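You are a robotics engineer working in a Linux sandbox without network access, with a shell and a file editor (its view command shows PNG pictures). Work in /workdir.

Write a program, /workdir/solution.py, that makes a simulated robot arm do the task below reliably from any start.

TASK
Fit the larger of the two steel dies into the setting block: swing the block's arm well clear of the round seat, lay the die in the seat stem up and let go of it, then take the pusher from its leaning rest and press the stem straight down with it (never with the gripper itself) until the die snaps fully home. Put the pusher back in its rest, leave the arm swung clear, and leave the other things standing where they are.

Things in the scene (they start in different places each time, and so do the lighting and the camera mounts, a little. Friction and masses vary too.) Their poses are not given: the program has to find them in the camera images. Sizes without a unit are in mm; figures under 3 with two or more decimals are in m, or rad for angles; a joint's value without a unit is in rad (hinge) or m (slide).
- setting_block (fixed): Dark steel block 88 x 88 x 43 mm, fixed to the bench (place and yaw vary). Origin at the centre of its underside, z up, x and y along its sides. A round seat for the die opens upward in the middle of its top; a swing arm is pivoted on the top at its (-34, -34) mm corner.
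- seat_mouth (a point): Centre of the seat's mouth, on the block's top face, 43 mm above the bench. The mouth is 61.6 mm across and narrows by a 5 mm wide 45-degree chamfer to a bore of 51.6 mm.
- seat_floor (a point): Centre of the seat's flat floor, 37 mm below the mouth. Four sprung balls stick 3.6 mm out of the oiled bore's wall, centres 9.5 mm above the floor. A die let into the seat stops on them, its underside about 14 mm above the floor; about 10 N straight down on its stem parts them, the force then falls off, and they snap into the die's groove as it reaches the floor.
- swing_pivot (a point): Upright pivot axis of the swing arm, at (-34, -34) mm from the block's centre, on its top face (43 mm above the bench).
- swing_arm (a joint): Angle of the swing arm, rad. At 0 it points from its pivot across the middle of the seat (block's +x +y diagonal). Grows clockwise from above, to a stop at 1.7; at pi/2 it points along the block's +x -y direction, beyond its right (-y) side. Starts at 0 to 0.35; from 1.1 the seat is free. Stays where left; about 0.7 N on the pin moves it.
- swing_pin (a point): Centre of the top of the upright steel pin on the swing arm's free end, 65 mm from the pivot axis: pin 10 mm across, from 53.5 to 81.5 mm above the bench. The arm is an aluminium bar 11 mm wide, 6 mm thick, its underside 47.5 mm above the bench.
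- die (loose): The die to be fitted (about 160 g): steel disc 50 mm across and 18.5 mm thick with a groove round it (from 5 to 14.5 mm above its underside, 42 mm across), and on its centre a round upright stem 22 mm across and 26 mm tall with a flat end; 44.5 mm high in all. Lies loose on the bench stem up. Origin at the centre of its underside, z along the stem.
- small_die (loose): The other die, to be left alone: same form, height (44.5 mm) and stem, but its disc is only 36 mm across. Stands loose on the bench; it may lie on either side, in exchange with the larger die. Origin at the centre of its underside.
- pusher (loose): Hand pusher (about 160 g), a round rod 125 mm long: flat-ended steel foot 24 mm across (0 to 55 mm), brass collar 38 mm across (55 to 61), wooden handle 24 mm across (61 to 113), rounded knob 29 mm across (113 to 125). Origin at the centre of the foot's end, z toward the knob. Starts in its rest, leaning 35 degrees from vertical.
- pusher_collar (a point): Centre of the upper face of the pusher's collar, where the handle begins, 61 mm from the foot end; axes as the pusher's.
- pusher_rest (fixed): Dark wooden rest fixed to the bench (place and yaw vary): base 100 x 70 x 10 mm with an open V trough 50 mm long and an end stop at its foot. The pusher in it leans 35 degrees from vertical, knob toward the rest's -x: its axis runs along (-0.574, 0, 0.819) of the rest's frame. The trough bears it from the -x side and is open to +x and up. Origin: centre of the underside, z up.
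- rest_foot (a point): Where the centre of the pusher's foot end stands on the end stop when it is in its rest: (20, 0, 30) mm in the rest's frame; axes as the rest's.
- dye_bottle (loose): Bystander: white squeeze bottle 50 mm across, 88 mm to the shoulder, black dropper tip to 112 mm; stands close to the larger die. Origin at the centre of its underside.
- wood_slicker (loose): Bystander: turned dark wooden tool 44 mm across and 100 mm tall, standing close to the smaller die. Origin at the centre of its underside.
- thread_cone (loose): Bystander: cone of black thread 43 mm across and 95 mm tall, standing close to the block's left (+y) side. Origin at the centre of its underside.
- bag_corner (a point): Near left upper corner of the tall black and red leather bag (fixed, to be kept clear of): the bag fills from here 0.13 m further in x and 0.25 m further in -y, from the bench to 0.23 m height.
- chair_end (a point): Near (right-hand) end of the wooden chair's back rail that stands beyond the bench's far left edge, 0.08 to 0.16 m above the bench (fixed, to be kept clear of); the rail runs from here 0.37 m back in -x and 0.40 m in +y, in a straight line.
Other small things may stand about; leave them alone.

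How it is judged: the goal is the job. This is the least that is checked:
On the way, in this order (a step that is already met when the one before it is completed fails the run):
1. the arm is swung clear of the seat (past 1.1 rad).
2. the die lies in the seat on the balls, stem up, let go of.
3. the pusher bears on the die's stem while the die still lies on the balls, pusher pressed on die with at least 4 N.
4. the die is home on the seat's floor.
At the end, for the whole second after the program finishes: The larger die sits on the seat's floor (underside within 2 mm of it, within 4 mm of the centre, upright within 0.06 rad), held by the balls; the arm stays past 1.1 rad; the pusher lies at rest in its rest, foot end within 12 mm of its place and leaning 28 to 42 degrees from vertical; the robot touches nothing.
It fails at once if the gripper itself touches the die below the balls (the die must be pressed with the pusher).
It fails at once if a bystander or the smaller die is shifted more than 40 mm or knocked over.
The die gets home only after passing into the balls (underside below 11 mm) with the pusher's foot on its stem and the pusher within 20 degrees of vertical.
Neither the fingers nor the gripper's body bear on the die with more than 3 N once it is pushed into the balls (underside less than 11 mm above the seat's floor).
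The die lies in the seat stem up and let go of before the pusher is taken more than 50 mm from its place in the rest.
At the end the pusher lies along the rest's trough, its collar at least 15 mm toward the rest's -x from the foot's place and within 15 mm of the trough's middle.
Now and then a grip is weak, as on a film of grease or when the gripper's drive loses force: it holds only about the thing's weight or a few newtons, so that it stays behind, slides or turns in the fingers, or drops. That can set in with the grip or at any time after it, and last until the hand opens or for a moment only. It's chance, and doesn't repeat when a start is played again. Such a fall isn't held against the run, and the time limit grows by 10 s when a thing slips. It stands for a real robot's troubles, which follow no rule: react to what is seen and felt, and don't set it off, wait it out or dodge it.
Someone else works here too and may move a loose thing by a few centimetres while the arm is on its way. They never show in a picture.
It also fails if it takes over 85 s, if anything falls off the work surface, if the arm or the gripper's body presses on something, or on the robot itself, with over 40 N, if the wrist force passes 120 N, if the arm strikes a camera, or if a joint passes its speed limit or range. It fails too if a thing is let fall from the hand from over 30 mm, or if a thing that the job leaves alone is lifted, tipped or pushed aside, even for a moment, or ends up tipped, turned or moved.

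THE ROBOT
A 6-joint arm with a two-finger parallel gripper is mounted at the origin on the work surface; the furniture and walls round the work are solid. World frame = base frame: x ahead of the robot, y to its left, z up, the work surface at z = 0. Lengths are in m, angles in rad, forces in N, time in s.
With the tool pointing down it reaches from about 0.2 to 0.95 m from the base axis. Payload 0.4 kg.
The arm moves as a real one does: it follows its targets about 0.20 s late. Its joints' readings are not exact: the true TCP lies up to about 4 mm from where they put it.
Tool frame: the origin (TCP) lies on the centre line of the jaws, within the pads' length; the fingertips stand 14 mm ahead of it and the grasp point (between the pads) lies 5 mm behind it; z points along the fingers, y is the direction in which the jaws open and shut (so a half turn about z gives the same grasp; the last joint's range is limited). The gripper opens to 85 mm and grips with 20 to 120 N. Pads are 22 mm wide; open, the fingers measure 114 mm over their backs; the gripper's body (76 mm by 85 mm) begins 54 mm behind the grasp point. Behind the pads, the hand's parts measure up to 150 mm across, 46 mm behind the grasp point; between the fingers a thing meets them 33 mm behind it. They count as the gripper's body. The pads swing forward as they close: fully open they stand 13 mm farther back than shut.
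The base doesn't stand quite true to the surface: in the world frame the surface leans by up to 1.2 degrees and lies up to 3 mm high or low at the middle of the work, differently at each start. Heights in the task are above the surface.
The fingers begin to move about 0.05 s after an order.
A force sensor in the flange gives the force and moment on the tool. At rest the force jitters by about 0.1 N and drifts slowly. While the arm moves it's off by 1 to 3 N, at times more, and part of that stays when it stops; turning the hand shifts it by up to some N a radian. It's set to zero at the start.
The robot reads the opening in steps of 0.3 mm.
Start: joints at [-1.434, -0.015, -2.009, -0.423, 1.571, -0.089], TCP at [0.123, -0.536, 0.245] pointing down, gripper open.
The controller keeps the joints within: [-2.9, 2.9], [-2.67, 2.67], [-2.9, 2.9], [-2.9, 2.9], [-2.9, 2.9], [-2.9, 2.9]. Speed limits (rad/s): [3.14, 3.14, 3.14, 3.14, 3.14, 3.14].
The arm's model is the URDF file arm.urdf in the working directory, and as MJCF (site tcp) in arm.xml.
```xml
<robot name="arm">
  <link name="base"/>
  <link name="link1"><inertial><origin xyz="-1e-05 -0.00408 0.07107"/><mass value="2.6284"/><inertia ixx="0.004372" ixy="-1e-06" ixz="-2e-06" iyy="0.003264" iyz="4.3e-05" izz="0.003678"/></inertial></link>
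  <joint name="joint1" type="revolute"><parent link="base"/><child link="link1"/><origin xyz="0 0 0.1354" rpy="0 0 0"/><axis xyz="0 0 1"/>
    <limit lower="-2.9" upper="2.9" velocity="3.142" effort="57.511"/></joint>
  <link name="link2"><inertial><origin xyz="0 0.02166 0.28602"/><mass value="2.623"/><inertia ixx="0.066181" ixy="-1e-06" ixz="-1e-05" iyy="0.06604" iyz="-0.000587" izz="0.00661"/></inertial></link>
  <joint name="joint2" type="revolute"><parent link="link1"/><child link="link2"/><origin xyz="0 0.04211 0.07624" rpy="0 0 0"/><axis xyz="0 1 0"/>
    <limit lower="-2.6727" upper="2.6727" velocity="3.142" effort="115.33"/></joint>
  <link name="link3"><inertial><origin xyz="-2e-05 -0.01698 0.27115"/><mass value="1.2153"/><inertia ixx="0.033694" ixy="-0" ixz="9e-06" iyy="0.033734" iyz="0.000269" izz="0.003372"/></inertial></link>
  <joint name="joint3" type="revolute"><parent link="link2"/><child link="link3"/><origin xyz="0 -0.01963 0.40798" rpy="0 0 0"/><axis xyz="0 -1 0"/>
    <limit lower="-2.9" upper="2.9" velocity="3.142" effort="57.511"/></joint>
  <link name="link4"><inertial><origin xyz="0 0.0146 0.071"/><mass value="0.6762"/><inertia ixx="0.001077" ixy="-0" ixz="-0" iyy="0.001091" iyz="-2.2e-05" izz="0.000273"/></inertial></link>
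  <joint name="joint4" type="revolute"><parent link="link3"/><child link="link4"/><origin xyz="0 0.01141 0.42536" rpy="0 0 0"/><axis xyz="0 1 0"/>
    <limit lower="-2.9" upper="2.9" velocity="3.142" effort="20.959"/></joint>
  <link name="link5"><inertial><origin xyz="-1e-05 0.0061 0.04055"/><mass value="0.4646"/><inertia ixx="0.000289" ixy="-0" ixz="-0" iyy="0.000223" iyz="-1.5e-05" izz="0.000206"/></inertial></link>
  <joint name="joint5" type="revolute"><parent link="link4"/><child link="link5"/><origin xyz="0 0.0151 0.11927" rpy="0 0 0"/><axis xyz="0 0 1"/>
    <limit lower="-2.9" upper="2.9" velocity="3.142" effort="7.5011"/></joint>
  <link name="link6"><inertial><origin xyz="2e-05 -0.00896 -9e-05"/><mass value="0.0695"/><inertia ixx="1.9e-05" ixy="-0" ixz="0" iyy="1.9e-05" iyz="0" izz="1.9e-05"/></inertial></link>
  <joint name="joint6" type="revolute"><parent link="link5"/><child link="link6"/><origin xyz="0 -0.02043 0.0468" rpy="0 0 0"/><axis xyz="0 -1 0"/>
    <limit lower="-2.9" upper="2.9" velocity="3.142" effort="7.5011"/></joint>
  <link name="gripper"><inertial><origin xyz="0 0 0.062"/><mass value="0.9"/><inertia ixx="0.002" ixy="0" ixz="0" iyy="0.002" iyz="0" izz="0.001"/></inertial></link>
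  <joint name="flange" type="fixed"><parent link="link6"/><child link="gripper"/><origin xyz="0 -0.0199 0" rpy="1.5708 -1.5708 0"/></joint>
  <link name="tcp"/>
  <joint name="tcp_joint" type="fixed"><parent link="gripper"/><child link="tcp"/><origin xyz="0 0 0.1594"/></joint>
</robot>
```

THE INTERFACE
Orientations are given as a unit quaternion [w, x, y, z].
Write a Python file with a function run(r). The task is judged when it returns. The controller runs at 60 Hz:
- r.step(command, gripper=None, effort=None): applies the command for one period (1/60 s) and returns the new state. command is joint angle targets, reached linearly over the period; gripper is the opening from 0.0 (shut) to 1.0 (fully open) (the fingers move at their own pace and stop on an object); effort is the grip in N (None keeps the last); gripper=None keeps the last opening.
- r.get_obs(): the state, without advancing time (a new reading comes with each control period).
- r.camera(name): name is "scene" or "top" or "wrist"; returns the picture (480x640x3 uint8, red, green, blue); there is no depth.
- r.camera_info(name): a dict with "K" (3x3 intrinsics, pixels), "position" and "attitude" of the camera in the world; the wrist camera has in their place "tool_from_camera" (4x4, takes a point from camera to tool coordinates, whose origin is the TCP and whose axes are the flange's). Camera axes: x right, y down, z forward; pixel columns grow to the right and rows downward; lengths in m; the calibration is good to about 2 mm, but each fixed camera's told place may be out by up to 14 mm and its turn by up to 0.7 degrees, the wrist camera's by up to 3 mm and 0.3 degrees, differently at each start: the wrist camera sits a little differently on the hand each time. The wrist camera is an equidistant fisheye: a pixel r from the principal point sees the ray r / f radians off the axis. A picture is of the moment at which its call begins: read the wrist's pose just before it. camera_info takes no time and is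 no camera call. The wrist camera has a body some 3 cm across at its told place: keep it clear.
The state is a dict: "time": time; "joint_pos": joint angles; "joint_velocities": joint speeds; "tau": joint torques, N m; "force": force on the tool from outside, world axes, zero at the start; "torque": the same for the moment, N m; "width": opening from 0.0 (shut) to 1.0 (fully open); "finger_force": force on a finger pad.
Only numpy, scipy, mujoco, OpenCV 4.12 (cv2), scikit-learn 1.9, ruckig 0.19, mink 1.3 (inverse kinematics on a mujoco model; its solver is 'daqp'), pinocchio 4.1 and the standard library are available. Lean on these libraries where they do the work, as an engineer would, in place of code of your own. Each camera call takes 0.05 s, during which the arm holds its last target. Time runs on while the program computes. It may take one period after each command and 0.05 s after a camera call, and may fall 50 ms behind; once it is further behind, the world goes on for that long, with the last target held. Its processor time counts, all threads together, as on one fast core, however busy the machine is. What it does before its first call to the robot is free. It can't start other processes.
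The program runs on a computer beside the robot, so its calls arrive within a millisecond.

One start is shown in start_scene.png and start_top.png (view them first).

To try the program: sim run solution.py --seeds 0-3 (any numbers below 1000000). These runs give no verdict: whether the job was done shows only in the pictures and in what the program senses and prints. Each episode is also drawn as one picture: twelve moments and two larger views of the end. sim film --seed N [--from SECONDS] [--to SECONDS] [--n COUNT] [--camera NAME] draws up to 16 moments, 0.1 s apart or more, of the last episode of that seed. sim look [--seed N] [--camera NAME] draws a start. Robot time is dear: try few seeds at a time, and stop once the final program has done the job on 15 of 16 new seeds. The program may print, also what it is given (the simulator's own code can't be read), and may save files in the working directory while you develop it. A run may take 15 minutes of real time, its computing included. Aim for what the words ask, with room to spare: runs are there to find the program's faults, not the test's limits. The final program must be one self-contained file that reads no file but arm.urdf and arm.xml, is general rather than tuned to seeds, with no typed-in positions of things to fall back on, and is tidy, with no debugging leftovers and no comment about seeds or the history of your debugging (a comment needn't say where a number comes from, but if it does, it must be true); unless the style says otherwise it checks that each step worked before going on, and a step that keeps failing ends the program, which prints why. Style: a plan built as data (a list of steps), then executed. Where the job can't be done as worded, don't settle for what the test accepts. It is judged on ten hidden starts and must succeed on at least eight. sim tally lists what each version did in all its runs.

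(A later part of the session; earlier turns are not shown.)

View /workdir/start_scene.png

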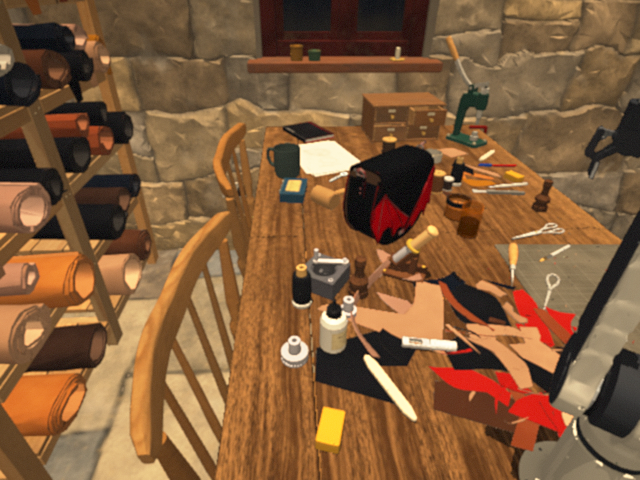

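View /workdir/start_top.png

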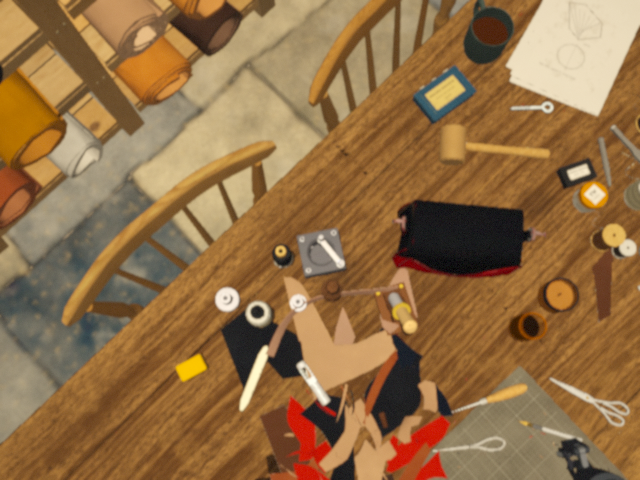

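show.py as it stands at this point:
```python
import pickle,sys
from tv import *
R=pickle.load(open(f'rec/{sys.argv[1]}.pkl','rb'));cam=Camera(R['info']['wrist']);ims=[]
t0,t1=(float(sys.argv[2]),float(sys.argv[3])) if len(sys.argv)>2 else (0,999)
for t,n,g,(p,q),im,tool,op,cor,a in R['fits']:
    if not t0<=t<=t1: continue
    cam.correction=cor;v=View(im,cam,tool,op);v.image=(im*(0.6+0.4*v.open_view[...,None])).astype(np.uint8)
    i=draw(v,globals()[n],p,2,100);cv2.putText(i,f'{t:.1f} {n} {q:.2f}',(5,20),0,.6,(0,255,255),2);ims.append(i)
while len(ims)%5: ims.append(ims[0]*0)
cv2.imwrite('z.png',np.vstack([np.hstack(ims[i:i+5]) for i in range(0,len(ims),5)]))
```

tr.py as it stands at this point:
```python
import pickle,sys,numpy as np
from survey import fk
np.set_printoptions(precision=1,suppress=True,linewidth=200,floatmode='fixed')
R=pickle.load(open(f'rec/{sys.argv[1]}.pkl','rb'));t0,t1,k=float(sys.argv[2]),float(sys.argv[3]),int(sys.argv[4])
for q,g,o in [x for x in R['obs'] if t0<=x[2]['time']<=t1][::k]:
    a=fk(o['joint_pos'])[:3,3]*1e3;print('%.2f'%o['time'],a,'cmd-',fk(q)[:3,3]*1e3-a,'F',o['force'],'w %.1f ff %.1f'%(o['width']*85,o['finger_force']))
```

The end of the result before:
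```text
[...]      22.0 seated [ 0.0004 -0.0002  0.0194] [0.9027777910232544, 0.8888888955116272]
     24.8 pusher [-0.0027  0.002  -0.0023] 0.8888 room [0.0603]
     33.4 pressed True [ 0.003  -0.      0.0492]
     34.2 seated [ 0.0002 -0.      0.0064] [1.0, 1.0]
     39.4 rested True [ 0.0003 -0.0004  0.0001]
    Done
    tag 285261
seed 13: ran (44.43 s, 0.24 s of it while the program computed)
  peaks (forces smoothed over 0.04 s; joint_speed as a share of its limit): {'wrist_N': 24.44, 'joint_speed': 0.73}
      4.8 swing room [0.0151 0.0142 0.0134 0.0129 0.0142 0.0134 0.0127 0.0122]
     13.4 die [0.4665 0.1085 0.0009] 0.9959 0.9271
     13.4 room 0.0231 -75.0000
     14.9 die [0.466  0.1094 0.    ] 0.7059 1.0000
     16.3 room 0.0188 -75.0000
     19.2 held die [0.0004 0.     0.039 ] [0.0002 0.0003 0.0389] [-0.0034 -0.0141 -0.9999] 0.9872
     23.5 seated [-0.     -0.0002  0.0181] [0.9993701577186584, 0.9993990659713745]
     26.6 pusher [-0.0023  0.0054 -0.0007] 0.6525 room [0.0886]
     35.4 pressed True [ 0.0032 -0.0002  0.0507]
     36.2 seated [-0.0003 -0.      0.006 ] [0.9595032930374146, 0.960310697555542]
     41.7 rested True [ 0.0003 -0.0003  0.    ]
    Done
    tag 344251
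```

```bash
cd /workdir; python show.py 309180 12 15; cp z.png a.png; python show.py 328929 24 25;cp z.png b.png;  python show.py 328929 37 38;cp z.png c.png; python show.py 312698 38 39; python -c "
import cv2,numpy as np;cv2.imwrite('z.png',np.vstack([np.hstack([cv2.imread('a.png')[:,:800],cv2.imread('b.png')[:,:1200]]),cv2.imread('c.png')[:400],cv2.imread('z.png')[:400]]))"; python tr.py 312698 16.3 17.2 4; echo; python tr.py 326092 16.3 17.5 4; echo;  python tr.py 326092 22.6 23.5 4; grep -h "held pusher" out1.txt
```

View /workdir/z.png

```text
16.31 [433.9 100.8  35.8] cmd- [-0.3 -0.4  0.0] F [-2.5  3.5  2.6] w 19.7 ff 59.7
16.38 [433.9 100.8  35.8] cmd- [-0.3 -0.4  3.6] F [-2.6  3.4  2.8] w 19.7 ff 59.7
16.44 [433.5 100.7  35.7] cmd- [ 0.1 -0.3 10.4] F [-2.1  3.7  0.3] w 21.1 ff 22.0
16.51 [432.4 100.3  37.0] cmd- [ 1.1  0.1 18.2] F [-2.5  4.5 -1.7] w 21.3 ff 9.1
16.57 [431.8  99.6  41.3] cmd- [ 1.8  0.8 24.3] F [-2.6  3.1 -1.6] w 21.3 ff 7.6
16.64 [431.0  99.0  47.6] cmd- [ 2.5  1.4 28.4] F [-2.4  3.1 -2.1] w 21.3 ff 5.4
16.71 [431.0  99.0  55.9] cmd- [ 2.6  1.4 29.2] F [-2.5  4.7 -0.6] w 21.1 ff 4.4
16.77 [431.3  99.1  65.3] cmd- [-0.1 -0.0 -2.4] F [-2.5  4.7  0.3] w 11.2 ff 0.0
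16.84 [432.8  99.6  73.3] cmd- [ -1.6  -0.5 -10.4] F [-1.8  3.2  2.6] w 1.1 ff 0.0
16.91 [432.0 101.2  71.5] cmd- [-0.8 -2.2 -8.6] F [-2.8  4.0 -0.4] w 0.0 ff 0.0
16.98 [432.2 100.1  68.6] cmd- [-0.9 -1.0 -5.7] F [-2.5  3.9  0.1] w 0.0 ff 0.0
17.04 [432.0  99.6  66.2] cmd- [-0.8 -0.5 -3.3] F [-2.4  4.1  0.7] w 0.0 ff 0.0
17.11 [431.9  98.3  64.8] cmd- [-0.7  0.8 -0.8] F [-2.0  4.7  1.0] w 0.0 ff 0.0
17.18 [431.7  98.2  64.1] cmd- [-0.5  0.9  4.2] F [-2.0  4.6  0.5] w 0.0 ff 0.0

16.31 [433.7 -69.9  34.6] cmd- [-0.5 -0.1  0.5] F [-1.7 -1.8  3.0] w 20.0 ff 59.2
16.38 [433.7 -69.9  34.6] cmd- [-0.5 -0.1  4.9] F [-1.7 -2.0  2.9] w 20.0 ff 59.2
16.44 [432.9 -69.7  34.6] cmd- [ 0.3 -0.3 12.3] F [-1.2 -1.5 -1.1] w 20.0 ff 58.7
16.51 [431.8 -69.4  36.4] cmd- [ 1.4 -0.6 20.0] F [-1.6 -2.3 -2.8] w 20.0 ff 58.7
16.57 [431.0 -69.1  41.2] cmd- [ 2.2 -0.8 25.8] F [-0.9 -2.3 -3.1] w 20.0 ff 58.7
16.64 [430.1 -68.9  47.8] cmd- [ 3.1 -1.1 29.5] F [-1.8 -2.1 -2.8] w 20.0 ff 58.7
16.71 [430.0 -68.9  56.5] cmd- [ 3.2 -1.1 29.8] F [-0.1 -2.4 -3.4] w 20.0 ff 58.7
16.77 [430.3 -68.9  65.9] cmd- [ 3.2 -1.1 26.9] F [-2.6 -2.8 -1.9] w 20.3 ff 48.1
16.84 [430.6 -69.0  74.8] cmd- [ 5.9 -1.9 21.2] F [-1.6 -2.5 -1.4] w 21.3 ff 15.6
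16.91 [431.4 -69.2  82.2] cmd- [11.3 -3.4 14.1] F [-2.3 -2.5 -1.9] w 21.3 ff 14.0
16.98 [433.7 -69.6  87.3] cmd- [18.2 -5.6  9.0] F [-2.6 -2.5 -2.6] w 21.3 ff 12.4
17.04 [438.6 -70.5  91.1] cmd- [24.9 -7.9  5.2] F [-3.5 -2.8 -1.9] w 21.3 ff 6.4
17.11 [446.9 -72.0  94.3] cmd- [ 30.2 -10.3   2.1] F [-1.2 -1.8  0.2] w 13.1 ff 0.0
17.18 [456.4 -73.8  96.0] cmd- [-9.6  1.9 -1.7] F [ 2.9 -1.4 -1.4] w 2.5 ff 0.0
17.24 [456.3 -77.0  96.4] cmd- [-9.4  5.0 -2.1] F [-2.0 -7.3 -1.6] w 0.0 ff 0.0
17.31 [453.4 -74.3  95.4] cmd- [-6.5  2.4 -1.1] F [-1.2 -3.4 -1.2] w 0.0 ff 0.0
17.38 [450.3 -73.5  94.5] cmd- [-3.4  1.5 -0.2] F [-1.0 -2.0 -0.3] w 0.0 ff 0.0
17.44 [448.8 -72.7  94.3] cmd- [-1.9  0.7  0.5] F [-1.1 -2.3  0.4] w 0.0 ff 0.0

22.61 [440.9 -77.5  35.4] cmd- [-0.5 -0.2 -0.0] F [-1.3 -2.3  2.7] w 20.0 ff 59.4
22.68 [440.9 -77.5  35.4] cmd- [-0.5 -0.2  3.6] F [-1.3 -2.4  2.7] w 20.0 ff 59.4
22.74 [440.5 -77.4  35.3] cmd- [-0.1 -0.3 10.3] F [-0.9 -2.7  1.1] w 20.8 ff 24.5
22.81 [439.3 -77.1  36.4] cmd- [ 1.1 -0.6 18.3] F [-2.8 -2.7 -2.3] w 21.1 ff 16.9
22.88 [438.6 -76.9  40.6] cmd- [ 1.8 -0.8 24.4] F [-1.6 -2.7 -2.5] w 21.1 ff 16.3
22.94 [437.6 -76.6  46.8] cmd- [ 2.8 -1.1 28.7] F [-2.9 -0.8 -4.2] w 21.1 ff 15.5
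23.01 [437.3 -76.5  55.0] cmd- [ 3.1 -1.2 29.8] F [-1.2 -1.8 -2.0] w 21.1 ff 12.4
23.07 [437.8 -76.6  64.4] cmd- [ 2.8 -1.1 27.3] F [-1.9 -3.4  0.2] w 19.4 ff 0.0
23.14 [438.4 -76.8  73.8] cmd- [-0.1  0.0 -2.2] F [-2.4 -3.6  0.3] w 8.8 ff 0.0
23.21 [439.9 -77.0  80.8] cmd- [-1.6  0.2 -9.2] F [-2.1 -2.8  1.4] w 0.3 ff 0.0
23.27 [439.6 -76.1  79.2] cmd- [-1.3 -0.7 -7.6] F [-1.8 -2.2 -0.4] w 0.0 ff 0.0
23.34 [439.7 -75.7  76.7] cmd- [-1.4 -1.1 -5.2] F [-1.3 -2.4 -0.8] w 0.0 ff 0.0
23.41 [439.3 -75.9  74.6] cmd- [-1.0 -0.9 -3.0] F [-1.5 -2.1 -0.2] w 0.0 ff 0.0
23.48 [438.9 -76.5  73.3] cmd- [-0.6 -0.3 -0.7] F [-1.6 -1.9 -0.2] w 0.0 ff 0.0
     26.8 held pusher [0.0009 0.0005 0.0871] [-0.0011 -0.0001 -1.    ] 0.9574 0.0227 77.9665
     29.5 held pusher [0.0007 0.0005 0.0871] [-0.0038 -0.0015 -1.    ] 0.9787 0.0227 78.2177
     37.2 held pusher [0.0028 0.0002 0.0872] [-0.0026 -0.0008 -1.    ] 0.5995 0.0227 79.9579
     35.8 held pusher [0.0007 0.0002 0.0869] [-0.0036 -0.0011 -1.    ] 0.8723 0.0227 78.0605
     38.6 held pusher [ 0.0004 -0.0014  0.0868] [-0.0036 -0.0041 -1.    ] 0.3937 0.0227 78.2695
     46.6 held pusher [-0.0052 -0.0001  0.0861] [ 0.05   -0.0019 -0.9987] 0.8462 0.0227 78.3880
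     40.3 held pusher [-0.0003 -0.0002  0.0874] [-0.0014  0.0017 -1.    ] 1.0000 0.0227 75.6685
     43.0 held pusher [-0.0004 -0.0001  0.0873] [-0.0037  0.0013 -1.    ] 0.7302 0.0227 76.2336
     51.0 held pusher [-0.0006 -0.0002  0.0873] [-0.0039  0.0006 -1.    ] 0.9275 0.0227 78.7601
     28.2 held pusher [ 0.0004 -0.0001  0.0873] [-0.0021  0.0014 -1.    ] 0.9784 0.0227 75.8289
     31.0 held pusher [0.0004 0.0001 0.0874] [-0.0037  0.0012 -1.    ] 0.8398 0.0227 76.2953
     39.1 held pusher [-0.      0.      0.0873] [-0.0043  0.0007 -1.    ] 0.9227 0.0227 78.7431
     28.1 held pusher [-0.0006 -0.0001  0.087 ] [-0.0022  0.     -1.    ] 1.0000 0.0230 77.9183
     30.8 held pusher [-0.0011  0.0001  0.087 ] [-0.0039 -0.0012 -1.    ] 0.6310 0.0227 78.3329
     38.5 held pusher [-0.0007  0.      0.087 ] [-0.0043 -0.0014 -1.    ] 0.9655 0.0227 79.1770
     26.7 held pusher [-0.0005  0.0001  0.0871] [-0.0022  0.0006 -1.    ] 1.0000 0.0230 77.9647
     29.4 held pusher [-0.0009 -0.      0.087 ] [-0.0035  0.0024 -1.    ] 0.9091 0.0230 78.2928
     37.3 held pusher [-0.0007  0.0001  0.0871] [-0.0045  0.0022 -1.    ] 0.8747 0.0227 78.8536
     28.5 held pusher [-0.0003 -0.0003  0.0873] [-0.      0.0019 -1.    ] 0.9922 0.0227 77.7842
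     31.4 held pusher [-0.0002 -0.0002  0.0874] [-0.0003  0.0004 -1.    ] 0.9744 0.0227 78.3041
     39.6 held pusher [-0.0006 -0.0001  0.0873] [-0.0007  0.0002 -1.    ] 0.8867 0.0227 78.3685
```

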